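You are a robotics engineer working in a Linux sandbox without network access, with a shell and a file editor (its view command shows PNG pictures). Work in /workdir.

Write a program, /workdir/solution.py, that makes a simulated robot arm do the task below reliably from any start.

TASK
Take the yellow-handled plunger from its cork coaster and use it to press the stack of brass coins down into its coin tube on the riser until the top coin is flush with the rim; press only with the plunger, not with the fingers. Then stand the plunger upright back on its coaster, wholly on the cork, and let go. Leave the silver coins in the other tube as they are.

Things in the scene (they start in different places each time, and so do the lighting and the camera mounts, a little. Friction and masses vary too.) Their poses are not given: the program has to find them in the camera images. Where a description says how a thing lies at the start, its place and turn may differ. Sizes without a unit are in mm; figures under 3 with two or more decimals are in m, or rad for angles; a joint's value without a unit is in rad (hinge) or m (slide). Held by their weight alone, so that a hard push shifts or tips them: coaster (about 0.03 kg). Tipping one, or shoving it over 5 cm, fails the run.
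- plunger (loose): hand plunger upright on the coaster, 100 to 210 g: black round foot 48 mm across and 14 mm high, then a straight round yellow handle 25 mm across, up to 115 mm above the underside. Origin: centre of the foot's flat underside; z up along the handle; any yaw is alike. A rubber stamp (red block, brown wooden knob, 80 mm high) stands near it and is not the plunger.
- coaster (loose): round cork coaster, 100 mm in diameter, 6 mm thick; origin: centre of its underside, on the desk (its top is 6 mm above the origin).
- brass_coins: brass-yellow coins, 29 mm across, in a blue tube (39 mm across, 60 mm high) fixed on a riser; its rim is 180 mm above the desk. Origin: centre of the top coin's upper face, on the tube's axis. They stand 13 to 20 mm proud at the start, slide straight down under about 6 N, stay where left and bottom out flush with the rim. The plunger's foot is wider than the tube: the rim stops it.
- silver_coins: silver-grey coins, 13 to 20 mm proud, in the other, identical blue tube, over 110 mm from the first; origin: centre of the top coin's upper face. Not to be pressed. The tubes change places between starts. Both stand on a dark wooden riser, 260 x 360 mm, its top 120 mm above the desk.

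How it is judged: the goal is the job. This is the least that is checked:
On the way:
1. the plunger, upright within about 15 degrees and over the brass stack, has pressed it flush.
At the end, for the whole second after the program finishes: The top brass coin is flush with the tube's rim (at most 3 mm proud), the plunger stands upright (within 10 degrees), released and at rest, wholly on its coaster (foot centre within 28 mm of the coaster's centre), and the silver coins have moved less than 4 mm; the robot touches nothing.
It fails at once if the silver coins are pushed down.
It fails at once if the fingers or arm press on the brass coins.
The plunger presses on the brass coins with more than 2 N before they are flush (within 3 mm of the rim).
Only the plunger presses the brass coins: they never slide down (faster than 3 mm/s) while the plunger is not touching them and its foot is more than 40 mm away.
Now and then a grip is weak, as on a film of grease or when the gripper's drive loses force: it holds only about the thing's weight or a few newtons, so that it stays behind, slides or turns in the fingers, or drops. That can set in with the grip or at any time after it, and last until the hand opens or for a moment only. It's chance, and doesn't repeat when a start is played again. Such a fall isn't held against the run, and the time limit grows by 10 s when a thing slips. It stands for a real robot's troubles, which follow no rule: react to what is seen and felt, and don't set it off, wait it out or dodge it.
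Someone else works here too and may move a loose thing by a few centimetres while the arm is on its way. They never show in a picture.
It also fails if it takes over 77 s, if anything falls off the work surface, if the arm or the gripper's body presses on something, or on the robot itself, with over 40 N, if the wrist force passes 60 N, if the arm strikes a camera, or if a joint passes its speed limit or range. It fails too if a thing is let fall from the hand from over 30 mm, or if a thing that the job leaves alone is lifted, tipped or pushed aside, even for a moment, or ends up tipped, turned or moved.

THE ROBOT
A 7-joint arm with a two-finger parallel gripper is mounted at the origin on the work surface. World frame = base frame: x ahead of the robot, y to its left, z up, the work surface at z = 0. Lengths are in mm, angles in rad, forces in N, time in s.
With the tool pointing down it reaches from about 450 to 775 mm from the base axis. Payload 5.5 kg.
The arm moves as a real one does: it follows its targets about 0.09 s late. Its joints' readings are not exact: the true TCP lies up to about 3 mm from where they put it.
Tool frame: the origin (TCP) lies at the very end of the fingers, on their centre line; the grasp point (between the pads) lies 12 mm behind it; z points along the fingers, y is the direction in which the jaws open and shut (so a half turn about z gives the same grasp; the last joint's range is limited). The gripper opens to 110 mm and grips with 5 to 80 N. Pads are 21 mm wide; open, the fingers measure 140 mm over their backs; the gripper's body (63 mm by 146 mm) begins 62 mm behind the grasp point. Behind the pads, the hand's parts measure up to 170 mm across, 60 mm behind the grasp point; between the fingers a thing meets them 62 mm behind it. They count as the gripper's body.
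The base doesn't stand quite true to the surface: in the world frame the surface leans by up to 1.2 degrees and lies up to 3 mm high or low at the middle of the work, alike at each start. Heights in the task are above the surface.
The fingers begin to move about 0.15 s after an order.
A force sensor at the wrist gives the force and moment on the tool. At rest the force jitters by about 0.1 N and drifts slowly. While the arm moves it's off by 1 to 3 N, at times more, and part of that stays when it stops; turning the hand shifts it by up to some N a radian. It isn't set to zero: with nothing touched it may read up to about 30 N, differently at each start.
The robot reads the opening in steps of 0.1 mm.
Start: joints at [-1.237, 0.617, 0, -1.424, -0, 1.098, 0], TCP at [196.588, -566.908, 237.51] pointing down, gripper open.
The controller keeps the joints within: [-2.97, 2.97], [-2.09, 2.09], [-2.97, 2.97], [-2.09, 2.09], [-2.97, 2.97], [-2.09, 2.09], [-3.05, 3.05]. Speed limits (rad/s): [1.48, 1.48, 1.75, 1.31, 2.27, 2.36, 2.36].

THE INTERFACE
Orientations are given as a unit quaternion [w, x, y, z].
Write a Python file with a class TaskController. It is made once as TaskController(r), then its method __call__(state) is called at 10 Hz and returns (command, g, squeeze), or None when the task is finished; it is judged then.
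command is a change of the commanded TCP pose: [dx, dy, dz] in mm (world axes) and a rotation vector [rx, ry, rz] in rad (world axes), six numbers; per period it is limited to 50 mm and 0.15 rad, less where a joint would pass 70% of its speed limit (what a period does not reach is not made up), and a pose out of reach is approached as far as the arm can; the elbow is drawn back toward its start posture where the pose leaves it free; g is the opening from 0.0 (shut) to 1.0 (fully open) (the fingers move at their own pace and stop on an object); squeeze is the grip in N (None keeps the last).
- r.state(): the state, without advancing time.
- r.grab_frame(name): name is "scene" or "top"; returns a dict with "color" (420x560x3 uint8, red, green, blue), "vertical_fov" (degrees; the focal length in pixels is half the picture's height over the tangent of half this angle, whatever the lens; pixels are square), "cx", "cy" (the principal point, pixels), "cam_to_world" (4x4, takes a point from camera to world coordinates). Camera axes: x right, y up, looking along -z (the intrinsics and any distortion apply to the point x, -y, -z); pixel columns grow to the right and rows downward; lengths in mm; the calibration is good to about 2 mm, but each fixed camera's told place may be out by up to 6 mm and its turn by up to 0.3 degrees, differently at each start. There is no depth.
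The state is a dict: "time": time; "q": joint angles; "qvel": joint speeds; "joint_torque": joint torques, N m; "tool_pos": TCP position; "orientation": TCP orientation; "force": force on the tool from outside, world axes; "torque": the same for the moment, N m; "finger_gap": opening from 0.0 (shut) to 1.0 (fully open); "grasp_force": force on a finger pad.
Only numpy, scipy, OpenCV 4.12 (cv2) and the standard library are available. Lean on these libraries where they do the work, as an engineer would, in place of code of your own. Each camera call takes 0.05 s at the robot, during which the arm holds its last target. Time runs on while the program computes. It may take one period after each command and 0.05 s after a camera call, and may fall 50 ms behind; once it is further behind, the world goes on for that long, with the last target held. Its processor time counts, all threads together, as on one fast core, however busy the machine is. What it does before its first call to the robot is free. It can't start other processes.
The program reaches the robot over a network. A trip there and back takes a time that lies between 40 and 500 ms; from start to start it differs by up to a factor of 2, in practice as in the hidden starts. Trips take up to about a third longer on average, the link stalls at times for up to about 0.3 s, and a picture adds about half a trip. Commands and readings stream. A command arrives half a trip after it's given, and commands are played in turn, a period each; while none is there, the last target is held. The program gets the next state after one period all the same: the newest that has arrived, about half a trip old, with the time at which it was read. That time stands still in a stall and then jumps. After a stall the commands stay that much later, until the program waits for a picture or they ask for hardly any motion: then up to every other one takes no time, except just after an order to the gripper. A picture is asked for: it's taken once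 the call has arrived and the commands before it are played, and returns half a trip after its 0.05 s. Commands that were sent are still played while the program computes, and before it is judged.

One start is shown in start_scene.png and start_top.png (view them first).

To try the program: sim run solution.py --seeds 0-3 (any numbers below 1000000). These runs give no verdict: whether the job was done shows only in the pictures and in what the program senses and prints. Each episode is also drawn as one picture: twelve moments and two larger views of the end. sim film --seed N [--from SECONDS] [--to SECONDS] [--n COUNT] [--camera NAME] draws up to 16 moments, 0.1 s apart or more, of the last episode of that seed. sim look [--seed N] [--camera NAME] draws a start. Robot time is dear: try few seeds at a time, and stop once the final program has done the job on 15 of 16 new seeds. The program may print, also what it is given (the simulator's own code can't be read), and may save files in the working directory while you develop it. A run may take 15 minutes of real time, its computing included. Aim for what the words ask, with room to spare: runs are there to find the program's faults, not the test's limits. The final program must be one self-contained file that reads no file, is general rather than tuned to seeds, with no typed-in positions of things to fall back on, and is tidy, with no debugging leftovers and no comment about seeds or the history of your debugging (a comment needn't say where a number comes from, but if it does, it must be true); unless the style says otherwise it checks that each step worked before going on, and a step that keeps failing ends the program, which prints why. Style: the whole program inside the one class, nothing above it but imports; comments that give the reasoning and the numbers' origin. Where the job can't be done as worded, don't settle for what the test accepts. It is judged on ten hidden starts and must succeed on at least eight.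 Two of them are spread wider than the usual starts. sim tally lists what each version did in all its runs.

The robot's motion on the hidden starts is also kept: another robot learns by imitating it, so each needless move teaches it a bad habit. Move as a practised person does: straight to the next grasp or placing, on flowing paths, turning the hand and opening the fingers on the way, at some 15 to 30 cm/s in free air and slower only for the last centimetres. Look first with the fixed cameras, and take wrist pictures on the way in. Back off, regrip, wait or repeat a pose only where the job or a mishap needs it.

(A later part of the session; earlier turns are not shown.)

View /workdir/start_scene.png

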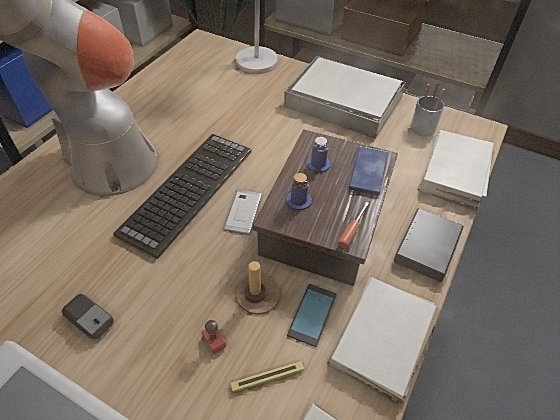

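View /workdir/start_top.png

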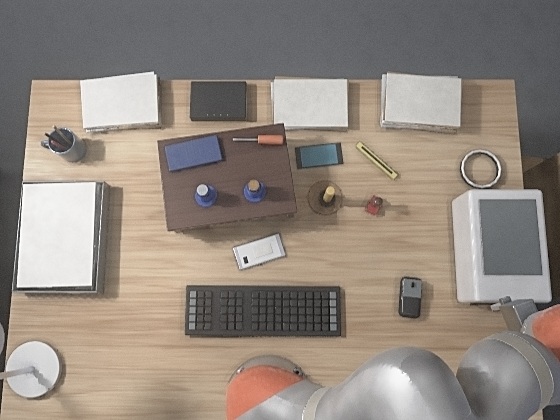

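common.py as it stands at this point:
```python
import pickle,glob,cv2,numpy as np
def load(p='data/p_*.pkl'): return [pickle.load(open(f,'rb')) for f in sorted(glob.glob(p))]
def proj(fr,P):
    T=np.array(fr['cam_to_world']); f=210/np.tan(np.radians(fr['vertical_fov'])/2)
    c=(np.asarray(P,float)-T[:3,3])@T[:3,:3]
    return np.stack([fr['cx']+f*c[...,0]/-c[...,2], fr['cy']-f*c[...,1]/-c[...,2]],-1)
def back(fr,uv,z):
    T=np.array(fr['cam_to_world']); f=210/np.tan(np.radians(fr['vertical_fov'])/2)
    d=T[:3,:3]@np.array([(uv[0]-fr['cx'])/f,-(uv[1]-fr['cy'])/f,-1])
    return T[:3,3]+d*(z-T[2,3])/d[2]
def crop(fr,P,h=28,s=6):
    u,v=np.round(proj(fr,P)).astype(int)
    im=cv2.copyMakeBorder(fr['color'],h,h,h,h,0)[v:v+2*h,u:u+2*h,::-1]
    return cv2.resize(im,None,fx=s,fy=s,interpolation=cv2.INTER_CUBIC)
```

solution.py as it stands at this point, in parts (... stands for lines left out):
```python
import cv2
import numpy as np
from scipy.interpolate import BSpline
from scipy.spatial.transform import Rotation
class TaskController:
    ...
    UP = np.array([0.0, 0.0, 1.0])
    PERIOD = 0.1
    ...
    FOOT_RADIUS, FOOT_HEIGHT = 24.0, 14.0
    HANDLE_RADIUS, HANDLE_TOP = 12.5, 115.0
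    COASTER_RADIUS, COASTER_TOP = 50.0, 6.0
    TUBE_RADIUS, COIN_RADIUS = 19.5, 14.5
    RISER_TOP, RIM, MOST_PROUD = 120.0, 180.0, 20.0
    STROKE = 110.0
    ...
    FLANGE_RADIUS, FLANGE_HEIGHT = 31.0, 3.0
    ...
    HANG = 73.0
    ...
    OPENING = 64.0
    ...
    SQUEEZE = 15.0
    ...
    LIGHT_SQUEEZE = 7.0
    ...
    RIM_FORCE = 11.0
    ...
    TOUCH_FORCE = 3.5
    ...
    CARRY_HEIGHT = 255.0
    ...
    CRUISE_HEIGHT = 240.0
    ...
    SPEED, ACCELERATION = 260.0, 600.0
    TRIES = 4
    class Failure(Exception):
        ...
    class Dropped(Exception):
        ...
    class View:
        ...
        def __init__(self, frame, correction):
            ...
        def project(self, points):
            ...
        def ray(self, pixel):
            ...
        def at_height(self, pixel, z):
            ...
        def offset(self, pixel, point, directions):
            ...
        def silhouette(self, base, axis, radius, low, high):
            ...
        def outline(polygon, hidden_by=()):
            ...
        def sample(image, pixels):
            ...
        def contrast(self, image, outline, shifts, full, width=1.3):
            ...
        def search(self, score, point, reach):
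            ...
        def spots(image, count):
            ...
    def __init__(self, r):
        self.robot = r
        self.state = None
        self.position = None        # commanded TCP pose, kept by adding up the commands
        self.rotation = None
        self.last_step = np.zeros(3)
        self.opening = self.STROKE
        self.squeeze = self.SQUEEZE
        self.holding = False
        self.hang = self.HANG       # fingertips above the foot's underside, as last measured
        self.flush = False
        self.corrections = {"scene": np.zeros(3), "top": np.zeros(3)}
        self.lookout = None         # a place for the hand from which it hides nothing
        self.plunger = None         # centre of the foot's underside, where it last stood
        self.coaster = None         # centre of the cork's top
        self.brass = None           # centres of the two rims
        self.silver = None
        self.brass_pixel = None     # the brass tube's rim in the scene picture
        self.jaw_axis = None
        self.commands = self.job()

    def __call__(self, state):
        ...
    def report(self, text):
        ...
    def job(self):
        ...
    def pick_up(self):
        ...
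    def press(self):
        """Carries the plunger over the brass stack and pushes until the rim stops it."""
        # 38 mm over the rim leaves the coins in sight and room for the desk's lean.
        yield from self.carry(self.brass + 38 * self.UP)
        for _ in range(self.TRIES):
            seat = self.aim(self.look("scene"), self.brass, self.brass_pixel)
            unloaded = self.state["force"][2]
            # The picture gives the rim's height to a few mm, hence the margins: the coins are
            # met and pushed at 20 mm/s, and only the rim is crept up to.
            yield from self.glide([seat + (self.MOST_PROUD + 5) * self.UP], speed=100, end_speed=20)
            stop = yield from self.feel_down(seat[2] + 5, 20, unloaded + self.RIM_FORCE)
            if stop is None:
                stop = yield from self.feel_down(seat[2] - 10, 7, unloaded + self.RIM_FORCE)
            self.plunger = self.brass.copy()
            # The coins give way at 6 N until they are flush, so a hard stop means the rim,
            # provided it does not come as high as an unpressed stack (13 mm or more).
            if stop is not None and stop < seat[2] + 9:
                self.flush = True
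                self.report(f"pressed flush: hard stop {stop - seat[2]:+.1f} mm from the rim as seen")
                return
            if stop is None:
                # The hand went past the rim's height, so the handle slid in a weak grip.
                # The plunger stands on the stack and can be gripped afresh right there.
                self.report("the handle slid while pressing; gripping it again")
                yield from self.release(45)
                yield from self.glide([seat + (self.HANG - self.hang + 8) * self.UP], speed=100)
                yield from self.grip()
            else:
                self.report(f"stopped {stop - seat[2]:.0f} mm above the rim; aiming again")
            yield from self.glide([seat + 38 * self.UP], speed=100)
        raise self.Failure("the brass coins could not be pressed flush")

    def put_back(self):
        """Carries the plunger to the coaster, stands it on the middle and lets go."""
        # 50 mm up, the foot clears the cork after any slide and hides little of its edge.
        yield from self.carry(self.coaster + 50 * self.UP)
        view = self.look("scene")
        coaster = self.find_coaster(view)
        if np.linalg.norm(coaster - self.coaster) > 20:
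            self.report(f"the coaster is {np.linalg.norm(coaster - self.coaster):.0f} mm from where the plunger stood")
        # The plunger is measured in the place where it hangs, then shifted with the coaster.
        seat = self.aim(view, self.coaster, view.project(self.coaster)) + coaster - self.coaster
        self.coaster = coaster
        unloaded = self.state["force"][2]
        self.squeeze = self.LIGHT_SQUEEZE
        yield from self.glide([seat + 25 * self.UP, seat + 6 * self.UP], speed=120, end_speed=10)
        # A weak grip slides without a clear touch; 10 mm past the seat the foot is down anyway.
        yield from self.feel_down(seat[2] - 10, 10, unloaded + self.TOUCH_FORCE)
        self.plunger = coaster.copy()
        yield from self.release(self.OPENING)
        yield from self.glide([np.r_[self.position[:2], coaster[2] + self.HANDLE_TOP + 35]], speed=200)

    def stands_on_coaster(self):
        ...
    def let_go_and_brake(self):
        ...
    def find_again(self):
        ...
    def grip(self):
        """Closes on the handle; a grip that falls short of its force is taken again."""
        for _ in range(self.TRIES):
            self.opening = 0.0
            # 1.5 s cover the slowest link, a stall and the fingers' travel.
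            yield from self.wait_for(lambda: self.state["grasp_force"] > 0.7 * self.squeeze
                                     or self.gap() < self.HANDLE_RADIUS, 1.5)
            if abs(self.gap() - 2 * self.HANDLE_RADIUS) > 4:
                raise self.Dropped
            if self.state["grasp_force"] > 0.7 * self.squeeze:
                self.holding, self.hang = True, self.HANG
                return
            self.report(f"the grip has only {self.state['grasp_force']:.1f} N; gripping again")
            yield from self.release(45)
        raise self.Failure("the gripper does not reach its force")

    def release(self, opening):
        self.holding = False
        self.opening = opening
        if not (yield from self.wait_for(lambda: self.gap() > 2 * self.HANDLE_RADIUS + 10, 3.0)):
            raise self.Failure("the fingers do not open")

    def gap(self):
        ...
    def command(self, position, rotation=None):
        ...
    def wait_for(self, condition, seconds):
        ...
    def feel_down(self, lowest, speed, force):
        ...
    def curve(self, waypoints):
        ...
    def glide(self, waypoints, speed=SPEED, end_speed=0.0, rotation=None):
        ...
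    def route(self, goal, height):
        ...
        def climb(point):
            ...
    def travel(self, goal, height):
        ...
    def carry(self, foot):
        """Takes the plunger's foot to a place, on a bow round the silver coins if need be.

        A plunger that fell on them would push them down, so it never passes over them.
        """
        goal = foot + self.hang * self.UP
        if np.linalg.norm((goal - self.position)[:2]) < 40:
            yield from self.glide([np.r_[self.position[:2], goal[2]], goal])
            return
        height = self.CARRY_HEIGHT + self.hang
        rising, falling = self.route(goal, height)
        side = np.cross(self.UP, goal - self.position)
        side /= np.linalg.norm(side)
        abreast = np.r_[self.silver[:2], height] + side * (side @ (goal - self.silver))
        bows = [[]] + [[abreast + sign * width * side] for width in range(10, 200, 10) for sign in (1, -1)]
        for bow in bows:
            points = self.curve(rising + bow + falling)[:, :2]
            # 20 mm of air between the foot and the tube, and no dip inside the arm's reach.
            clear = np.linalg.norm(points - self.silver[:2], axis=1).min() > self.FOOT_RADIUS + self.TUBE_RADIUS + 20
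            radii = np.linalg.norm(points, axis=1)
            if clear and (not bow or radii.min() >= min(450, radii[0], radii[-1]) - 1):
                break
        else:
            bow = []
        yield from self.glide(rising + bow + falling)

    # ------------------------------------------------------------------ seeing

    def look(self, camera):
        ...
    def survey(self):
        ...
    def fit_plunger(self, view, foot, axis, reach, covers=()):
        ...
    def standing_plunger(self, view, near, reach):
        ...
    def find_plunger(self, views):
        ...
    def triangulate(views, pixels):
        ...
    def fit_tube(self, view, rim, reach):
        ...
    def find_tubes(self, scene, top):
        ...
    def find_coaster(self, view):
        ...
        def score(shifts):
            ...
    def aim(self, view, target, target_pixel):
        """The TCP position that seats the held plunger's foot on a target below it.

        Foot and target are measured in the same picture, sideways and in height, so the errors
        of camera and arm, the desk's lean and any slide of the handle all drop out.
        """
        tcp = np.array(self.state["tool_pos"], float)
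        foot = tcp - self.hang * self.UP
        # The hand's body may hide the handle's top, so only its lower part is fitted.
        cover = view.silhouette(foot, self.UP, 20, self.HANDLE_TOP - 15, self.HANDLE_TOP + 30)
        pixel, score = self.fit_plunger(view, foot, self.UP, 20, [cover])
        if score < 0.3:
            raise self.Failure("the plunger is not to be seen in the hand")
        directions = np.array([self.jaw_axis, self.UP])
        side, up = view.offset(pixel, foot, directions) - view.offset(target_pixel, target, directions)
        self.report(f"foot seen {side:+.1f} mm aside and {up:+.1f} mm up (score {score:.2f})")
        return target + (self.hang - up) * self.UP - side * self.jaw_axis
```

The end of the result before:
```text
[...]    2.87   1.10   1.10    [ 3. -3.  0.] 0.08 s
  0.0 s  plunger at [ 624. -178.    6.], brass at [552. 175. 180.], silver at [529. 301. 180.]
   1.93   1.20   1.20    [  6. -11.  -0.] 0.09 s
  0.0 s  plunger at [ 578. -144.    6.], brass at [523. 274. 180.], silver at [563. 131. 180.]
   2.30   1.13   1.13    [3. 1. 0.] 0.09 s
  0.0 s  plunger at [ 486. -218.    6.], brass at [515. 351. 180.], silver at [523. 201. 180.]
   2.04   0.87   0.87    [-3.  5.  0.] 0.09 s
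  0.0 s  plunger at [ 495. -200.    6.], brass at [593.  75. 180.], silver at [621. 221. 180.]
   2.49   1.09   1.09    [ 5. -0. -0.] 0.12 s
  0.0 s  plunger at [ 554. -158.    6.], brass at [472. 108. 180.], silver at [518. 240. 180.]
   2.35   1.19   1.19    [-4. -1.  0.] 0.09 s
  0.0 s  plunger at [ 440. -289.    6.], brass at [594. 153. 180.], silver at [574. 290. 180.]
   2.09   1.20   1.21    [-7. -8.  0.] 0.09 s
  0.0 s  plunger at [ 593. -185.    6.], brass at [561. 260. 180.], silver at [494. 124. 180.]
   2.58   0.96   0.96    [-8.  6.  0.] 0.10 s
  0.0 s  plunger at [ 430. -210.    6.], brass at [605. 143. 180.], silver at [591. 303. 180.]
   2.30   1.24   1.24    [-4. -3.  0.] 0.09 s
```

```bash
cd /workdir; cat solution.py wrap.txt > dev.py; sim run dev.py --seeds 2-7
```

```text
seed 2: ran (19.81 s, 0.08 s of it while the program computed)
  peaks (forces smoothed over 0.04 s; joint_speed as a share of its limit): {'wrist_N': 32.85, 'joint_speed': 0.34}
  printed:
      0.7 s  plunger at [ 444. -187.    6.], brass at [533. 212. 180.], silver at [548.  49. 180.]
      8.8 s  foot seen +0.2 mm aside and +7.5 mm up (score 0.89)
     11.2 s  pressed flush: hard stop +1.0 mm from the rim as seen
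     14.7 s  foot seen +3.0 mm aside and +5.6 mm up (score 1.16)
     17.9 s  the plunger stands 2 mm from the coaster's centre
     17.9 s  done
    min grip ratio 0.98 07596584.pkl
seed 3: ran (21.01 s, 0.11 s of it while the program computed)
  peaks (forces smoothed over 0.04 s; joint_speed as a share of its limit): {'wrist_N': 30.96, 'joint_speed': 0.3}
  printed:
      0.7 s  plunger at [ 531. -232.    6.], brass at [380. 317. 180.], silver at [407. 181. 180.]
      9.5 s  foot seen -2.8 mm aside and +11.5 mm up (score 1.23)
     11.9 s  pressed flush: hard stop +0.9 mm from the rim as seen
     16.3 s  foot seen -1.9 mm aside and +7.4 mm up (score 0.99)
     19.1 s  the plunger stands 0 mm from the coaster's centre
     19.1 s  done
    min grip ratio 0.99 22513105.pkl
seed 4: ran (21.82 s, 0.12 s of it while the program computed)
  peaks (forces smoothed over 0.04 s; joint_speed as a share of its limit): {'wrist_N': 33.88, 'joint_speed': 0.3}
  printed:
      0.6 s  plunger at [ 576. -136.    6.], brass at [487. 101. 180.], silver at [552. 220. 180.]
      6.2 s  the plunger has left the fingers
      7.9 s  the plunger has been moved by 6 mm
     11.8 s  foot seen -2.4 mm aside and +9.6 mm up (score 1.14)
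     13.6 s  pressed flush: hard stop +3.5 mm from the rim as seen
     16.3 s  foot seen -4.3 mm aside and +5.2 mm up (score 0.68)
     20.1 s  the plunger stands 2 mm from the coaster's centre
     20.1 s  done
    min grip ratio 0.94 22518735.pkl
seed 5: ran (18.5 s, 0.09 s of it while the program computed)
  peaks (forces smoothed over 0.04 s; joint_speed as a share of its limit): {'wrist_N': 21.79, 'joint_speed': 0.42}
  printed:
      0.5 s  plunger at [ 490. -221.    6.], brass at [581. 256. 180.], silver at [601. 100. 180.]
      8.4 s  foot seen -2.1 mm aside and +9.0 mm up (score 1.12)
     10.7 s  pressed flush: hard stop +0.8 mm from the rim as seen
     14.2 s  foot seen -2.8 mm aside and +6.8 mm up (score 1.16)
     16.9 s  the plunger stands 1 mm from the coaster's centre
     16.9 s  done
    min grip ratio 0.97 35272744.pkl
seed 6: ran (19.95 s, 0.1 s of it while the program computed)
  peaks (forces smoothed over 0.04 s; joint_speed as a share of its limit): {'wrist_N': 33.83, 'joint_speed': 0.43}
  printed:
      0.6 s  plunger at [ 545. -345.    6.], brass at [522. 227. 180.], silver at [529.  78. 180.]
      8.9 s  foot seen -3.5 mm aside and +16.5 mm up (score 0.52)
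     11.2 s  pressed flush: hard stop +2.0 mm from the rim as seen
     15.6 s  foot seen -0.3 mm aside and +14.2 mm up (score 0.91)
     18.2 s  the plunger stands 2 mm from the coaster's centre
     18.2 s  done
    min grip ratio 0.98 42879569.pkl
seed 7: ran (17.58 s, 0.11 s of it while the program computed)
  peaks (forces smoothed over 0.04 s; joint_speed as a share of its limit): {'wrist_N': 31.89, 'joint_speed': 0.32}
  printed:
      0.6 s  plunger at [ 478. -170.    6.], brass at [537.  83. 180.], silver at [504. 232. 180.]
      8.1 s  foot seen -2.1 mm aside and +9.3 mm up (score 0.52)
      9.9 s  pressed flush: hard stop +4.7 mm from the rim as seen
     12.9 s  foot seen -2.4 mm aside and +6.1 mm up (score 0.97)
     15.8 s  the plunger stands 0 mm from the coaster's centre
     15.8 s  done
    min grip ratio 0.98 29572092.pkl
seed 2 drawn, picture: /workdir/pics/film_28_2.png
seed 3 drawn, picture: /workdir/pics/film_28_3.png
seed 4 drawn, picture: /workdir/pics/film_28_4.png
seed 5 drawn, picture: /workdir/pics/film_28_5.png
seed 6 drawn, picture: /workdir/pics/film_28_6.png
seed 7 drawn, picture: /workdir/pics/film_28_7.png
6 run
```

```bash
cd /workdir; cat > v3.py <<'E'
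import sys
from common import *
np.set_printoptions(precision=1,suppress=True,linewidth=200)
log,frames,msg,info=load('data/d_*%s.pkl'%sys.argv[1])[0]
t0,t1=float(sys.argv[2]),float(sys.argv[3])
ev=[(l['time'],'%.2f %s %s F%s gap %.1f/%.0f gf %.1f/%.0f'%(l['time'],l['cmd'],l['tool_pos'],l['force'],l['finger_gap']*110,l['g'],l['grasp_force'],l['sq'])) for l in log]
ev+=[(st['time'],'%.2f PIC %s %s'%(st['time'],n,st['tool_pos'])) for n,f,st in frames]
for t,s in sorted(ev,key=lambda e:e[0]):
    if t0<=t<=t1: print(s)
E
python3 v3.py 22518735 3 20.5
cat > v4.py <<'E'
import sys
from common import *
rows=[]
for log,frames,msg,info in load('data/d_*.pkl')[-int(sys.argv[1]):]:
    r=[cv2.resize(crop(f,st['tool_pos']-[0,0,50],60,1),(240,240),interpolation=cv2.INTER_CUBIC) for n,f,st in frames[2:-1]][-6:]
    r.append(crop(frames[-1][1],info['brass'],30,4)); r.append(crop(frames[-1][1],info['silver'],30,4))
    rows.append(np.hstack([r[0]*0]*(8-len(r))+r))
cv2.imwrite('m.png',np.vstack(rows))
E
python3 v4.py 6
```

View /workdir/m.png

```text
3.06 [ 570.  -143.1  208.1] [ 515.1 -205.9  224.5] F[-8.  -1.3 -3.7] gap 64.0/64 gf 0.0/15
3.17 [ 575.4 -137.   202.1] [ 533.2 -185.3  221.2] F[-7.5 -1.7 -0.7] gap 64.0/64 gf 0.0/15
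3.27 [ 576.3 -136.   195.5] [ 549.  -167.3  217.1] F[-6.9 -0.3 -2.8] gap 64.0/64 gf 0.0/15
3.37 [ 576.3 -136.   183.9] [ 562.  -152.4  212.3] F[-6.8  1.  -1.5] gap 64.0/64 gf 0.0/15
3.46 [ 576.3 -136.   166.9] [ 570.3 -142.8  207.3] F[-6.5 -0.4 -3. ] gap 64.0/64 gf 0.0/15
3.57 [ 576.3 -136.   152.5] [ 575.3 -137.1  200.6] F[-7.1  0.  -2.1] gap 64.0/64 gf 0.0/15
3.67 [ 576.3 -136.   143.9] [ 576.4 -136.   192.6] F[-9.1 -0.7 -2.6] gap 64.0/64 gf 0.0/15
3.77 [ 576.3 -136.   141. ] [ 576.5 -136.   179.8] F[-8.6 -0.5 -1.3] gap 64.0/64 gf 0.0/15
3.87 [ 576.3 -136.1  138.3] [ 576.4 -136.   164. ] F[-9.  -0.6 -3.3] gap 64.0/64 gf 0.0/15
4.25 PIC scene [ 576.3 -135.9  141. ]
4.35 [ 576.2 -136.3  130.2] [ 576.3 -135.9  141. ] F[-8.6 -0.9 -2.7] gap 64.0/64 gf 0.0/15
4.45 [ 576.  -136.8  117.1] [ 576.3 -135.9  141. ] F[-8.6 -0.8 -2.5] gap 64.0/64 gf 0.0/15
4.57 [ 575.8 -137.3  102.9] [ 576.4 -136.   139.7] F[-8.8  0.1 -2.4] gap 64.0/64 gf 0.0/15
4.65 [ 575.7 -137.8   89.8] [ 576.4 -136.2  135.6] F[-7.6 -0.8 -2. ] gap 64.0/64 gf 0.0/15
4.75 [ 575.5 -138.1   81.7] [ 576.3 -136.5  126.1] F[-7.4 -1.7 -1.3] gap 64.0/64 gf 0.0/15
4.87 [ 575.5 -138.2   79. ] [ 576.  -137.1  110.5] F[-7.5  0.8 -0.7] gap 64.0/64 gf 0.0/15
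4.96 [ 575.5 -138.2   79. ] [ 575.8 -137.5   97.9] F[-9.5 -0.7 -2.9] gap 64.0/0 gf 0.0/15
5.06 [ 575.5 -138.2   79. ] [ 575.5 -137.9   86.9] F[-9.   0.6 -4. ] gap 64.0/0 gf 0.0/15
5.17 [ 575.5 -138.2   79. ] [ 575.4 -138.1   80.6] F[-8.2 -0.5 -3.6] gap 64.0/0 gf 0.0/15
5.25 [ 575.5 -138.2   79. ] [ 575.4 -138.1   79.1] F[-8.3 -0.8 -3.1] gap 64.0/0 gf 0.0/15
5.35 [ 575.5 -138.2   79. ] [ 575.5 -138.2   79. ] F[-8.5 -0.9 -2.5] gap 52.4/0 gf 0.0/15
5.47 [ 575.5 -138.2   82. ] [ 575.5 -138.2   79. ] F[-8.6 -0.8 -4.3] gap 25.2/0 gf 14.4/15
5.56 [ 575.5 -138.2   90.9] [ 575.5 -138.1   78.9] F[-8.4 -0.6 -4.1] gap 25.2/0 gf 14.4/15
5.66 [ 575.5 -138.2  105.8] [ 575.5 -138.1   78.9] F[-8.4 -0.6 -4.1] gap 25.2/0 gf 14.4/15
5.73 [ 575.5 -138.2  126.7] [ 575.4 -138.1   79.6] F[-8.1 -1.  -4.6] gap 25.2/0 gf 14.4/15
5.85 [ 575.5 -138.2  152.2] [ 575.3 -138.1   84.9] F[-10.   -1.4  -5.3] gap 24.6/0 gf 14.2/15
5.96 [ 575.5 -138.2  178.1] [ 575.3 -138.1   96.8] F[-8.9 -1.2 -5.4] gap 24.6/0 gf 14.1/15
6.05 [ 575.5 -138.2  204. ] [ 575.4 -138.1  112.3] F[-7.7 -0.5 -5.8] gap 24.5/0 gf 14.1/15
6.15 [ 575.5 -138.2  219.5] [ 575.5 -138.2  134.4] F[-8.2 -0.6 -4.9] gap 12.8/64 gf 0.0/15
6.26 [ 575.5 -138.2  227.3] [ 575.7 -138.2  162. ] F[-8.8 -0.8 -2.9] gap 1.3/64 gf 0.0/15
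6.36 [ 575.5 -138.2  227.3] [ 575.7 -138.2  187.9] F[-10.2  -0.8  -3.4] gap 0.5/64 gf 0.0/15
6.47 [ 575.5 -138.2  224.6] [ 575.8 -138.2  210.9] F[-9.4 -2.1 -2.7] gap 0.5/64 gf 0.0/15
6.79 PIC scene [ 575.5 -138.2  227.3]
6.88 [ 575.5 -138.2  216.5] [ 575.5 -138.2  227.3] F[-8.3 -0.8 -2.9] gap 63.9/64 gf 0.0/15
6.99 [ 575.5 -138.2  203. ] [ 575.5 -138.2  227.3] F[-8.2 -0.8 -2.4] gap 64.0/64 gf 0.0/15
7.08 [ 575.5 -138.2  184.1] [ 575.5 -138.2  225.9] F[-8.6 -0.7 -2.7] gap 64.0/64 gf 0.0/15
7.18 [ 575.5 -138.2  165.3] [ 575.6 -138.2  220.7] F[-8.1 -1.1 -2.4] gap 64.0/64 gf 0.0/15
7.29 [ 575.5 -138.2  151.8] [ 575.7 -138.2  210. ] F[-7.7 -0.8 -1. ] gap 64.0/64 gf 0.0/15
7.39 [ 575.5 -138.2  143.7] [ 575.7 -138.2  194.1] F[-8.5 -1.4 -1.9] gap 64.0/64 gf 0.0/15
7.50 [ 575.5 -138.2  141. ] [ 575.6 -138.2  173.8] F[-9.1 -1.3 -2.6] gap 64.0/64 gf 0.0/15
7.58 [ 573.1 -139.3  140.7] [ 575.5 -138.1  160.3] F[-9.2 -1.1 -3. ] gap 64.0/64 gf 0.0/15
7.92 PIC scene [ 575.4 -138.1  141. ]
8.02 [ 569.9 -140.7  137.6] [ 575.5 -138.2  141. ] F[-8.5 -0.6 -2.5] gap 64.0/64 gf 0.0/15
8.12 [ 569.7 -140.8  129.9] [ 575.5 -138.2  141. ] F[-8.3 -0.6 -2.6] gap 64.0/64 gf 0.0/15
8.22 [ 569.7 -140.8  117.1] [ 574.3 -138.7  140.8] F[-8.3 -0.5 -2.4] gap 64.0/64 gf 0.0/15
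8.32 [ 569.7 -140.8  102.9] [ 571.6 -140.   139.2] F[-8.4 -0.  -2.2] gap 64.0/64 gf 0.0/15
8.41 [ 569.7 -140.8   89.8] [ 570.1 -140.8  134.5] F[-10.3  -1.   -2.1] gap 64.0/64 gf 0.0/15
8.52 [ 569.7 -140.8   81.7] [ 569.9 -140.9  123.8] F[-10.6  -1.   -2.5] gap 64.0/64 gf 0.0/15
8.62 [ 569.7 -140.8   79. ] [ 569.8 -140.8  110.4] F[-8.5 -1.4 -2.8] gap 64.0/64 gf 0.0/15
8.70 [ 569.7 -140.8   79. ] [ 569.7 -140.8   99. ] F[-8.3 -0.6 -3. ] gap 64.0/0 gf 0.0/15
8.82 [ 569.7 -140.8   79. ] [ 569.6 -140.8   86.2] F[-8.4 -0.3 -3.4] gap 64.0/0 gf 0.0/15
8.91 [ 569.7 -140.8   79. ] [ 569.5 -140.8   80.9] F[-8.3 -0.1 -3.2] gap 64.0/0 gf 0.0/15
9.01 [ 569.7 -140.8   79. ] [ 569.6 -140.8   79.1] F[-8.6 -0.9 -3.1] gap 64.0/0 gf 0.0/15
9.12 [ 569.7 -140.8   79. ] [ 569.7 -140.8   79. ] F[-8.5 -0.8 -2.5] gap 44.2/0 gf 0.0/15
9.22 [ 569.7 -140.8   82. ] [ 569.7 -140.8   79. ] F[-8.5 -0.7 -4.1] gap 25.2/0 gf 14.4/15
9.32 [ 569.7 -140.8   90.9] [ 569.6 -140.8   78.9] F[-8.5 -0.7 -4.2] gap 25.2/0 gf 14.4/15
9.42 [ 569.7 -140.8  105.8] [ 569.7 -140.8   78.9] F[-8.5 -0.7 -4.2] gap 25.2/0 gf 14.4/15
9.52 [ 569.7 -140.8  126.7] [ 569.6 -140.8   80.2] F[-8.1 -1.  -4.7] gap 25.2/0 gf 14.4/15
9.62 [ 569.7 -140.8  152.3] [ 569.5 -140.8   85.6] F[-8.2 -1.2 -5.1] gap 25.2/0 gf 14.4/15
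9.72 [ 569.7 -140.8  178.2] [ 569.5 -140.8   96.8] F[-8.4 -0.4 -4. ] gap 25.2/0 gf 14.4/15
9.82 [ 569.7 -140.8  204.1] [ 569.6 -140.8  114. ] F[-8.4 -1.6 -5.4] gap 25.2/0 gf 14.4/15
9.92 [ 569.4 -139.9  230. ] [ 569.6 -140.8  133.2] F[-9.  -2.1 -6. ] gap 25.2/0 gf 14.4/15
10.02 [ 567.8 -135.3  255.4] [ 569.8 -140.8  157.8] F[-8.7 -2.1 -4.7] gap 25.2/0 gf 14.4/15
10.11 [ 564.7 -126.2  278.1] [ 569.8 -140.9  181.5] F[-9.8 -0.9 -5.5] gap 25.2/0 gf 14.4/15
10.22 [ 560.3 -113.1  296.2] [ 569.8 -140.6  209.6] F[-7.8  0.9 -3.5] gap 25.2/0 gf 14.4/15
10.32 [554.3 -95.6 310.3] [ 569.1 -138.7  235.4] F[-8.4 -1.6 -6.5] gap 25.2/0 gf 14.4/15
10.38 [546.8 -73.4 320.4] [ 568.  -135.5  252.1] F[-7.8 -1.3 -4.8] gap 25.2/0 gf 14.4/15
10.52 [538.7 -49.5 326. ] [ 563.9 -123.2  281.6] F[-8.3 -1.9 -5.7] gap 25.2/0 gf 14.4/15
10.61 [530.4 -25.  327.9] [ 559.5 -110.4  297.6] F[-8.6 -2.4 -4.1] gap 25.2/0 gf 14.4/15
10.72 [522.   -0.5 327.7] [552.8 -90.4 312.2] F[-7.6 -3.2 -4. ] gap 25.2/0 gf 14.4/15
10.82 [513.7  24.  326.5] [545.3 -68.  321.3] F[-8.5 -1.5 -5.2] gap 25.2/0 gf 14.4/15
10.90 [505.4  48.4 323.7] [538.5 -48.1 325.6] F[-9.6 -1.4 -3.5] gap 25.2/0 gf 14.4/15
11.02 [497.6  71.5 318.6] [528.8 -19.6 327.7] F[-8.2  0.2 -2.6] gap 25.2/0 gf 14.4/15
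11.12 [491.8  88.4 311.2] [520.4   4.9 327.4] F[-9.4 -1.1 -3.2] gap 25.2/0 gf 14.4/15
11.21 [488.6  98.  302.2] [512.8  27.4 325.9] F[-9.4 -1.2 -4.2] gap 25.2/0 gf 14.4/15
11.31 [487.5 101.1 294. ] [504.6  51.5 322.8] F[-9.3 -0.8 -4.1] gap 25.2/0 gf 14.4/15
11.43 [487.5 101.3 291. ] [496.2  76.3 316.2] F[-9.1  0.5 -4.7] gap 25.2/0 gf 14.4/15
11.51 [487.7 101.4 288.5] [491.8  89.  309.8] F[-8.   1.9 -5. ] gap 25.2/0 gf 14.4/15
11.82 PIC scene [487.3 101.2 291.1]
11.94 [488.4 101.8 281.2] [487.4 101.2 290.9] F[-8.4 -0.9 -4.2] gap 25.2/0 gf 14.4/15
12.01 [489.2 102.2 272.7] [487.4 101.3 290.9] F[-8.4 -0.8 -4.2] gap 25.2/0 gf 14.4/15
12.14 [489.6 102.5 268.4] [487.6 101.3 289.5] F[-8.7 -1.1 -3.2] gap 25.2/0 gf 14.4/15
12.23 [489.6 102.5 266.4] [488.1 101.6 284.9] F[-8.4 -0.5 -4.8] gap 25.2/0 gf 14.4/15
12.34 [489.6 102.5 264.4] [488.8 102.  277.1] F[-7.9 -0.7 -3.7] gap 25.2/0 gf 14.4/15
12.43 [489.6 102.5 262.4] [489.1 102.2 272.4] F[-8.9 -1.  -4.6] gap 25.2/0 gf 14.4/15
12.54 [489.6 102.5 260.4] [489.4 102.4 268.1] F[-8.3 -1.2 -4.8] gap 25.2/0 gf 14.4/15
12.64 [489.6 102.5 258.4] [489.5 102.4 265.9] F[-8.6 -0.6 -4.1] gap 25.2/0 gf 14.4/15
12.73 [489.6 102.5 256.4] [489.5 102.5 264.1] F[-8.3 -0.3  0.8] gap 25.2/0 gf 14.3/15
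12.85 [489.6 102.5 254.4] [489.6 102.5 261.9] F[-8.6 -0.7  0.5] gap 25.2/0 gf 14.3/15
12.94 [489.6 102.5 252.4] [489.6 102.5 260.1] F[-8.8 -1.1  0.4] gap 25.2/0 gf 14.3/15
13.03 [489.6 102.5 250.4] [489.6 102.5 258.3] F[-8.2 -0.6  0.9] gap 25.2/0 gf 14.3/15
13.14 [489.6 102.5 248.4] [489.6 102.5 256.1] F[-8.5 -0.7  0.3] gap 25.2/0 gf 14.3/15
13.22 [489.6 102.5 246.4] [489.6 102.5 254.4] F[-8.5 -0.7  0.3] gap 25.2/0 gf 14.3/15
13.32 [489.6 102.5 245.7] [489.6 102.5 252.4] F[-9.  -0.5  1.1] gap 25.2/0 gf 14.3/15
13.44 [489.6 102.5 245. ] [489.6 102.5 250.1] F[-8.2 -0.5  1. ] gap 25.2/0 gf 14.3/15
13.54 [489.6 102.5 244.3] [489.6 102.5 248.1] F[-8.3 -0.8  0.4] gap 25.2/0 gf 14.3/15
13.63 [489.6 102.4 247.5] [490.1 102.6 246.9] F[-4.2  2.3 14.6] gap 24.7/0 gf 14.9/15
13.72 [489.8 101.8 256.2] [490.6 102.8 246.6] F[-2.1  3.3 21.5] gap 24.7/0 gf 15.0/15
13.83 [490.9  98.9 270.7] [491.1 103.  246.2] F[ 0.5  5.5 31.9] gap 24.6/0 gf 15.1/15
13.93 [493.7  91.1 288. ] [490.8 102.9 246.2] F[-4.6  1.1  3.9] gap 24.6/0 gf 15.0/15
14.04 [498.4  78.3 302.7] [489.5 102.2 249.8] F[-8.5  0.5 -5.6] gap 24.6/0 gf 15.0/15
14.14 [505.1  59.8 314.5] [490.  101.  259.7] F[-7.7  1.  -5.7] gap 24.6/0 gf 15.0/15
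14.24 [513.5  36.7 322.4] [491.6  96.9 274.5] F[-8.6 -0.4 -5. ] gap 24.6/0 gf 15.0/15
14.33 [522.2  12.8 326.5] [494.6  88.9 289.6] F[-10.4   0.   -5. ] gap 24.6/0 gf 15.0/15
14.44 [531.  -11.5 327.9] [500.2  74.  304.9] F[-8.4 -1.5 -2.4] gap 24.6/0 gf 15.0/15
14.55 [539.9 -35.8 327.4] [508.   52.8 316.6] F[-8.9  0.4 -2.8] gap 24.6/0 gf 15.0/15
14.64 [548.6 -59.9 324.3] [515.7  31.7 323. ] F[-8.6 -0.3 -3.5] gap 24.6/0 gf 15.0/15
14.73 [557.2 -83.3 317.6] [523.6   9.7 326.4] F[-8.7 -0.3 -4.5] gap 24.6/0 gf 15.0/15
14.84 [ 564.6 -103.8  306.8] [533.2 -16.6 327.7] F[-7.2 -1.  -4. ] gap 24.6/0 gf 15.0/15
14.94 [ 570.1 -118.7  292.7] [542.  -40.8 326.5] F[-9.4 -0.  -4.7] gap 24.6/0 gf 15.0/15
15.03 [ 573.8 -129.   275.2] [549.3 -60.8 323.5] F[-7.8 -1.3 -4.1] gap 24.6/0 gf 15.0/15
15.11 [ 575.9 -134.8  253.4] [556.3 -80.2 318. ] F[-8.9 -0.6 -3.8] gap 24.6/0 gf 15.0/15
15.24 [ 576.3 -136.   227.8] [ 565.8 -106.6  303.5] F[-7.6 -3.1 -3.3] gap 24.6/0 gf 15.0/15
15.34 [ 576.3 -136.   201.9] [ 570.8 -120.6  288.6] F[-6.6 -2.4 -4.2] gap 24.6/0 gf 15.0/15
15.44 [ 576.3 -136.   176.5] [ 574.2 -129.9  270.1] F[-8.8 -1.2 -2.7] gap 24.6/0 gf 15.0/15
15.54 [ 576.3 -136.   155.7] [ 576.1 -134.8  247.5] F[-8.6 -3.1 -4.2] gap 24.6/0 gf 15.0/15
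15.64 [ 576.3 -136.   140.9] [ 576.5 -136.   222.1] F[-8.3 -1.8 -3.7] gap 24.6/0 gf 15.0/15
15.75 [ 576.3 -136.   132. ] [ 576.5 -136.   194.3] F[-10.   -1.9  -5. ] gap 24.6/0 gf 15.0/15
15.84 [ 576.3 -136.   129. ] [ 576.3 -136.   172.3] F[-9.5 -0.6 -6. ] gap 24.6/0 gf 15.0/15
15.93 [ 576.4 -135.9  126.1] [ 576.2 -135.9  154.2] F[-8.  -0.6 -6. ] gap 24.6/0 gf 15.0/7
16.30 PIC scene [ 576.2 -136.   128.9]
16.38 [ 576.4 -135.9  117.2] [ 576.3 -135.9  128.9] F[-8.7 -0.9 -4.5] gap 24.6/0 gf 15.0/7
16.50 [ 576.4 -135.9  105.3] [ 576.3 -135.9  128.9] F[-8.8 -0.8 -3.9] gap 24.7/0 gf 7.0/7
16.59 [ 576.5 -135.8   93.4] [ 576.4 -135.9  127.5] F[-8.1 -2.1 -4.5] gap 24.7/0 gf 7.0/7
16.69 [ 576.5 -135.8   83.7] [ 576.5 -136.   123. ] F[-7.7 -1.6 -2.2] gap 24.7/0 gf 7.0/7
16.80 [ 576.5 -135.8   79.8] [ 576.5 -135.9  112.6] F[-8.3 -1.2 -0.6] gap 24.6/0 gf 7.0/7
16.89 [ 576.5 -135.8   78.8] [ 576.5 -135.9  101.8] F[-8.3 -0.1 -1.4] gap 24.7/0 gf 7.0/7
16.99 [ 576.5 -135.8   77.8] [ 576.5 -135.8   90.7] F[-8.2 -0.5 -1.8] gap 24.7/0 gf 7.0/7
17.11 [ 576.5 -135.8   76.8] [ 576.4 -135.8   82.1] F[-8.3 -0.6 -2.9] gap 24.7/0 gf 7.0/7
17.21 [ 576.5 -135.8   75.8] [ 576.4 -135.8   79.4] F[-8.2 -0.5 -1.8] gap 24.7/0 gf 7.0/7
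17.29 [ 576.5 -135.8   74.8] [ 576.5 -135.8   78.5] F[-8.7 -0.8 -1.7] gap 24.7/0 gf 7.0/7
17.37 [ 576.5 -135.8   73.8] [ 576.5 -135.8   77.7] F[-8.6 -0.6 -1.6] gap 24.7/0 gf 7.0/7
17.49 [ 576.5 -135.8   72.8] [ 576.5 -135.8   76.5] F[-8.3 -0.6 -1.9] gap 24.7/0 gf 7.0/7
17.60 [ 576.5 -135.8   71.8] [ 576.5 -135.8   75.4] F[-8.4 -0.7 -1.8] gap 24.7/0 gf 7.0/7
17.68 [ 576.5 -135.8   70.8] [ 576.5 -135.8   74.6] F[-8.2 -0.6 -1.8] gap 24.7/0 gf 7.0/7
17.80 [ 576.5 -135.8   69.8] [ 576.5 -135.8   73.4] F[-8.6 -0.7 -1.5] gap 24.7/0 gf 7.0/7
17.90 [ 576.5 -135.8   68.8] [ 576.5 -135.8   72.4] F[-8.8 -0.2 -2.2] gap 24.7/0 gf 7.0/7
18.01 [ 576.5 -135.8   67.8] [ 576.5 -135.8   71.3] F[-8.4 -0.8 -1.8] gap 24.7/0 gf 7.0/7
18.10 [ 576.5 -135.8   66.8] [ 576.5 -135.8   70.4] F[-8.6 -1.1 -1.7] gap 24.7/0 gf 7.0/7
18.18 [ 576.5 -135.8   65.8] [ 576.5 -135.8   69.8] F[-8.4 -1.1 -1.7] gap 24.7/0 gf 7.0/7
18.30 [ 576.5 -135.8   64.8] [ 576.5 -135.8   68.6] F[-9.  -1.3 -2.6] gap 24.7/0 gf 7.0/7
18.40 [ 576.5 -135.8   63.8] [ 576.5 -135.8   67.6] F[-8.9 -1.  -1.7] gap 24.7/0 gf 7.0/7
18.50 [ 576.5 -135.8   63.8] [ 576.5 -135.8   66.6] F[-8.9 -0.7 -1.9] gap 24.7/64 gf 7.0/7
18.60 [ 576.5 -135.8   63.8] [ 576.5 -135.8   65.5] F[-9.  -0.7 -1.9] gap 24.7/64 gf 7.0/7
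18.70 [ 576.5 -135.8   63.8] [ 576.5 -135.8   64.6] F[-9.2 -0.8 -1.8] gap 24.7/64 gf 7.0/7
18.79 [ 576.5 -135.8   63.8] [ 576.5 -135.8   63.9] F[-8.9 -0.7 -2.1] gap 24.7/64 gf 7.0/7
18.87 [ 576.5 -135.8   63.8] [ 576.5 -135.8   63.8] F[-8.6 -0.8 -2.4] gap 26.3/64 gf 0.0/7
18.99 [ 576.5 -135.8   66.7] [ 576.5 -135.8   63.7] F[-8.7 -0.8 -2.3] gap 58.3/64 gf 0.0/7
19.09 [ 576.5 -135.8   75.6] [ 576.5 -135.8   63.8] F[-8.7 -0.7 -2.5] gap 63.3/64 gf 0.0/7
19.19 [ 576.5 -135.8   90.4] [ 576.5 -135.8   63.8] F[-8.6 -0.6 -2.5] gap 63.9/64 gf 0.0/7
19.31 [ 576.5 -135.8  109.9] [ 576.4 -135.8   64.8] F[-8.2 -1.2 -3. ] gap 64.0/64 gf 0.0/7
19.39 [ 576.5 -135.8  129.4] [ 576.3 -135.8   68.4] F[-9.  -0.5 -3.6] gap 64.0/64 gf 0.0/7
19.50 [ 576.5 -135.8  144.2] [ 576.3 -135.8   79.2] F[-9.  -1.5 -3.8] gap 64.0/64 gf 0.0/7
19.60 [ 576.5 -135.8  153. ] [ 576.4 -135.8   94.9] F[-9.1 -2.  -2.8] gap 64.0/64 gf 0.0/7
19.70 [ 576.5 -135.8  156. ] [ 576.5 -135.8  114. ] F[-8.9 -2.3 -2.9] gap 64.0/64 gf 0.0/7
19.79 [ 576.5 -135.8  156. ] [ 576.7 -135.9  130.9] F[-9.7 -0.8 -2.3] gap 64.0/64 gf 0.0/7
20.14 PIC scene [ 576.5 -135.9  156. ]
20.44 PIC scene [ 576.5 -135.8  156. ]
```

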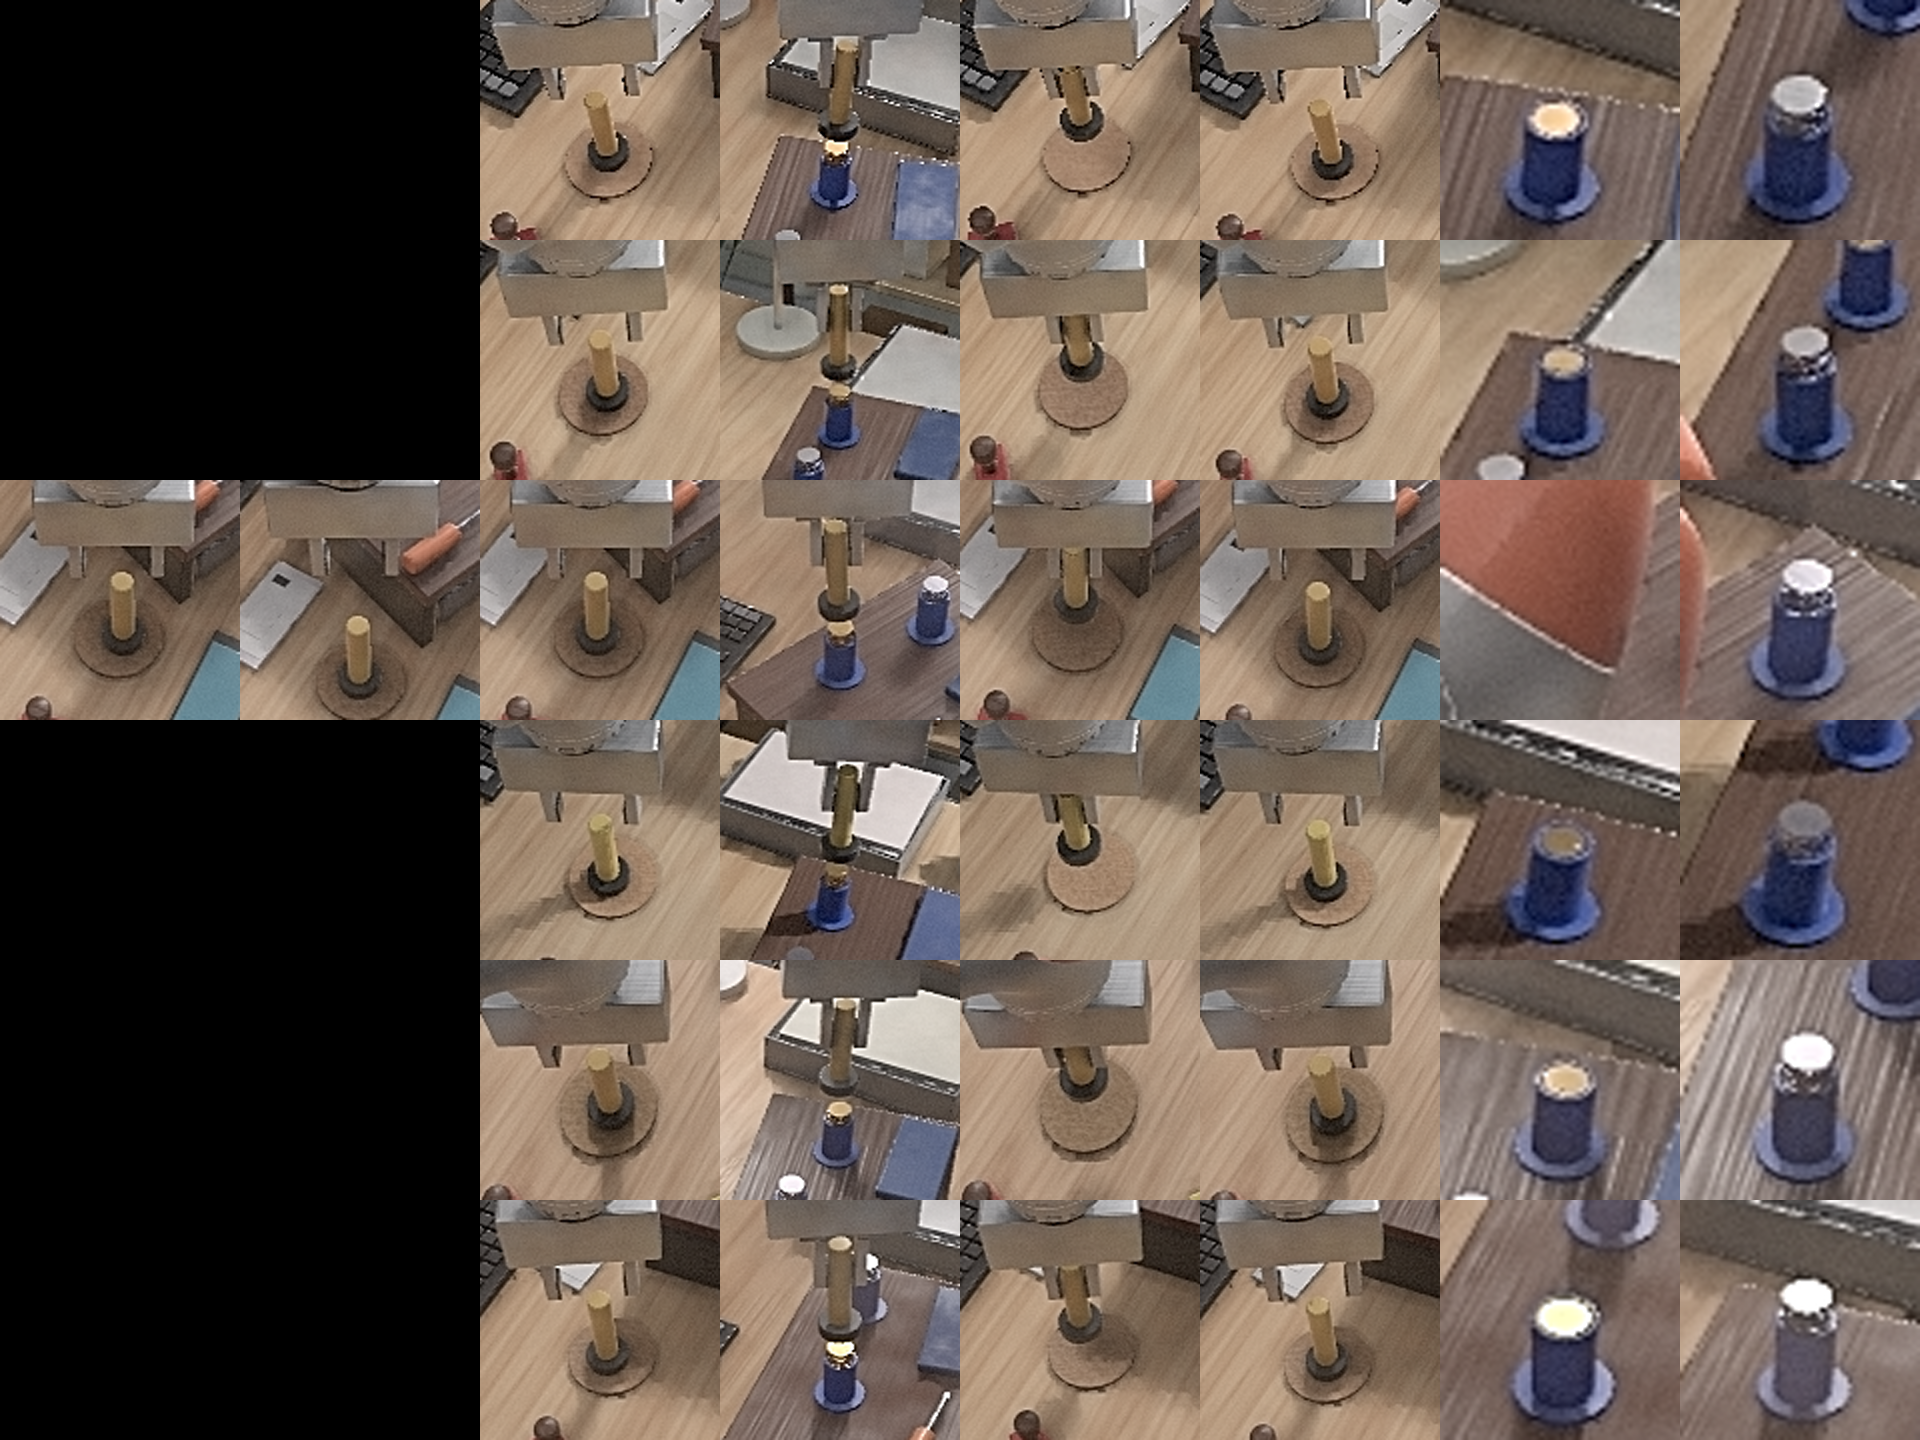

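```bash
cd /workdir; cat > v5.py <<'E'
import sys
from common import *
n=int(sys.argv[1]); W=1500;H=130
im=np.full((n*H,W,3),255,np.uint8)
fs=sorted(glob.glob('data/d_*.pkl'))[-n:]
for k,f in enumerate(fs):
    log,frames,msg,info=pickle.load(open(f,'rb'))
    t=np.array([l['time'] for l in log]); T=max(22,t[-1]); f0=log[0]['force'][2]
    def pl(y,c): cv2.polylines(im,[np.c_[t/T*W,(k+1)*H-25-np.clip(y,-24,H-26)].astype(np.int32)],False,c,1,cv2.LINE_AA)
    pl(t*0,(200,200,200))
    pl(np.array([l['tool_pos'][2] for l in log])*.3,(255,0,0)); pl((np.array([l['force'][2] for l in log])-f0)*4,(0,0,255))
    pl(np.array([l['grasp_force'] for l in log])*4,(0,160,0)); pl(np.array([l['finger_gap'] for l in log])*110,(0,0,0))
    cv2.putText(im,f[-12:-4]+' %s'%np.round(info['brass'][:2]),(60,k*H+14),0,.45,(0,0,0))
cv2.imwrite('m.png',im)
E
python3 v5.py 6; sim film --seed 4 --from 15.9 --to 17.4 --n 12 --camera scene
```

View /workdir/m.png

```text
picture: /workdir/pics/part_0_4.png
```

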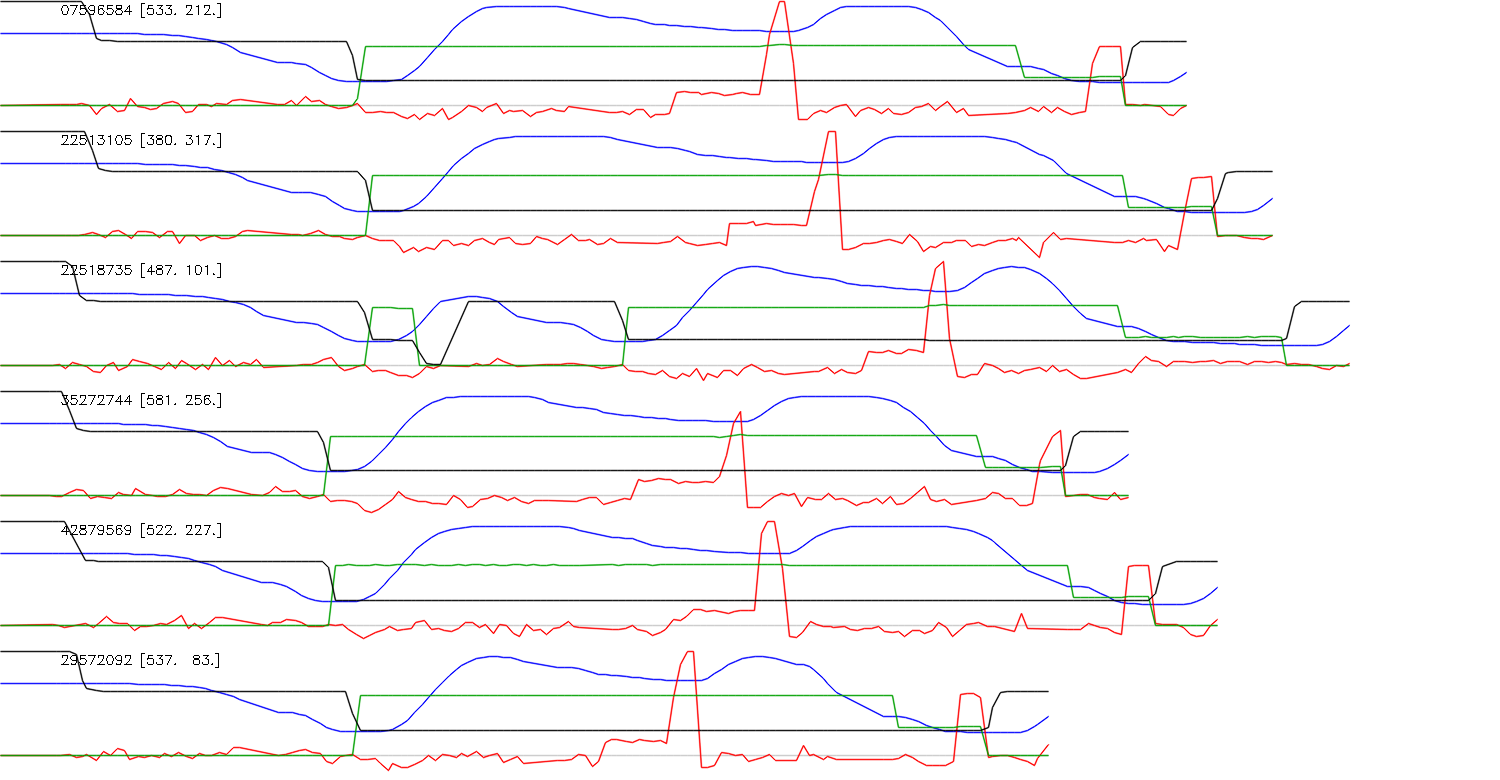

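```bash
cd /workdir; python3 - <<'E'
s=open('solution.py').read()
def rep(a,b,n=1):
    global s
    assert s.count(a)>=1,a
    s=s.replace(a,b)
rep("        self.hang = self.HANG       # fingertips above the foot's underside, as last measured\n","")
rep("self.holding, self.hang = True, self.HANG","self.holding = True")
rep("""                yield from self.release(45)
                yield from self.glide([seat + (self.HANG - self.hang + 8) * self.UP], speed=100)
                yield from self.grip()
""","""                yield from self.regrip(min(seat[2] + 12, nominal + 8))
""")
rep("self.hang","self.HANG")
rep("""        yield from self.carry(self.brass + 38 * self.UP)
        for _ in range(self.TRIES):
            seat = self.aim(self.look("scene"), self.brass, self.brass_pixel)
""","""        nominal = self.RIM + self.HANG
        for _ in range(self.TRIES):
            yield from self.carry(self.brass + 38 * self.UP)
            seat = self.aim(self.look("scene"), self.brass, self.brass_pixel)
""")
rep("""mm from the rim as seen")
                return
""","""mm from the rim as seen")
                if stop > nominal + 12:
                    self.report("the handle has slid down in the fingers; gripping it again")
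                    yield from self.regrip(nominal)
                return
""")
rep("            yield from self.glide([seat + 38 * self.UP], speed=100)\n","")
rep("""        self.squeeze = self.LIGHT_SQUEEZE
        yield from self.glide([seat + 25 * self.UP, seat + 6 * self.UP], speed=120, end_speed=10)
""","""        lined_up = np.r_[seat[:2], (self.position[2] + seat[2] + 5) / 2]
        yield from self.glide([lined_up, seat + 5 * self.UP], speed=120, end_speed=10)
        self.squeeze = self.LIGHT_SQUEEZE
""")
rep("""    def release(self, opening):""","""    def regrip(self, height):
        \"\"\"Takes the plunger, which stands on the brass stack, again with the fingertips at a height.\"\"\"
        yield from self.release(45)
        yield from self.glide([np.r_[self.position[:2], height]], speed=100)
        yield from self.grip()

    def release(self, opening):""")
rep("""            yield from self.glide([np.r_[self.position[:2], goal[2]], goal])
            return
        height = self.CARRY_HEIGHT + self.HANG
""","""            waypoints = [np.r_[self.position[:2], goal[2]], goal]
        else:
            waypoints = self.route_round_silver(goal)
        yield from self.glide(waypoints)
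        # The arm trails by a period; it has to stand still for the picture that follows.
        yield from self.command(self.position)

    def route_round_silver(self, goal):
        \"\"\"A plunger that fell on the silver coins would push them down, so it is not taken over them.\"\"\"
        height = self.CARRY_HEIGHT + self.HANG
""")
rep('''on a bow round the silver coins if need be.

        A plunger that fell on them would push them down, so it never passes over them.
        """''','''ready for a picture."""''')
rep("""                break
        else:
            bow = []
        yield from self.glide(rising + bow + falling)
""","""                return rising + bow + falling
        return rising + falling
""")
rep("""        # The hand's body may hide the handle's top, so only its lower part is fitted.
        cover = view.silhouette(foot, self.UP, 20, self.HANDLE_TOP - 15, self.HANDLE_TOP + 30)
""","""        # The hand's body, 63 mm thick and 74 mm behind the fingertips, may hide the handle's top.
        cover = view.silhouette(tcp, self.UP, 36, 74, 140)
""")
open('solution.py','w').write(s)
E
cat > drop.txt <<'E'

_Base2=TaskController
class TaskController(_Base2):
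    _n=0; _done=False
    def __call__(s, st):
        c=super().__call__(st)
        if c is not None and s.holding and not s._done and s.position[1]>s.plunger[1]+FRAC*(s.brass[1]-s.plunger[1]):
            s._n+=1; s._done=s._n>=3
            print('drop at',s.position)
            return c[0],30/110,c[2]
        return c
E
(cat solution.py wrap.txt; sed 's/FRAC/0.25/' drop.txt) > dev.py; sim run dev.py --seeds 8-9
```

```text
seed 8: ran (31.45 s, 0.16 s of it while the program computed)
  peaks (forces smoothed over 0.04 s; joint_speed as a share of its limit): {'wrist_N': 31.08, 'joint_speed': 0.39}
  printed:
      0.7 s  plunger at [ 442. -296.    6.], brass at [488. 142. 180.], silver at [525. 296. 180.]
    drop at [ 456.04787255 -169.0110763   321.26909931]
    drop at [ 458.64801189 -143.96268963  324.70613615]
    drop at [ 461.26359603 -118.76551575  326.78746613]
      7.5 s  the plunger has left the fingers
     12.8 s  found the plunger at [ 461. -139.   -1.]
     20.6 s  foot seen +1.1 mm aside and +5.0 mm up (score 1.03)
     23.1 s  pressed flush: hard stop -1.0 mm from the rim as seen
     26.7 s  foot seen +0.2 mm aside and +6.0 mm up (score 1.00)
     29.6 s  the plunger stands 1 mm from the coaster's centre
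     29.6 s  done
    min grip ratio 0.00 61720808.pkl
seed 9: ran (14.15 s, 0.07 s of it while the program computed)
  peaks (forces smoothed over 0.04 s; joint_speed as a share of its limit): {'wrist_N': 3.18, 'joint_speed': 0.34}
  printed:
      0.5 s  plunger at [ 625. -235.    6.], brass at [550. 155. 180.], silver at [484. 317. 180.]
    drop at [ 605.12252129 -130.96545969  319.40084791]
    drop at [ 600.35049595 -106.07171098  323.86471459]
    drop at [595.53041493 -80.92727502 326.52268451]
      7.3 s  the plunger has left the fingers
     12.5 s  stopped: no upright plunger is to be seen
    min grip ratio 0.00 61782628.pkl
seed 8 drawn, picture: /workdir/pics/film_30_8.png
seed 9 drawn, picture: /workdir/pics/film_30_9.png
2 run
```

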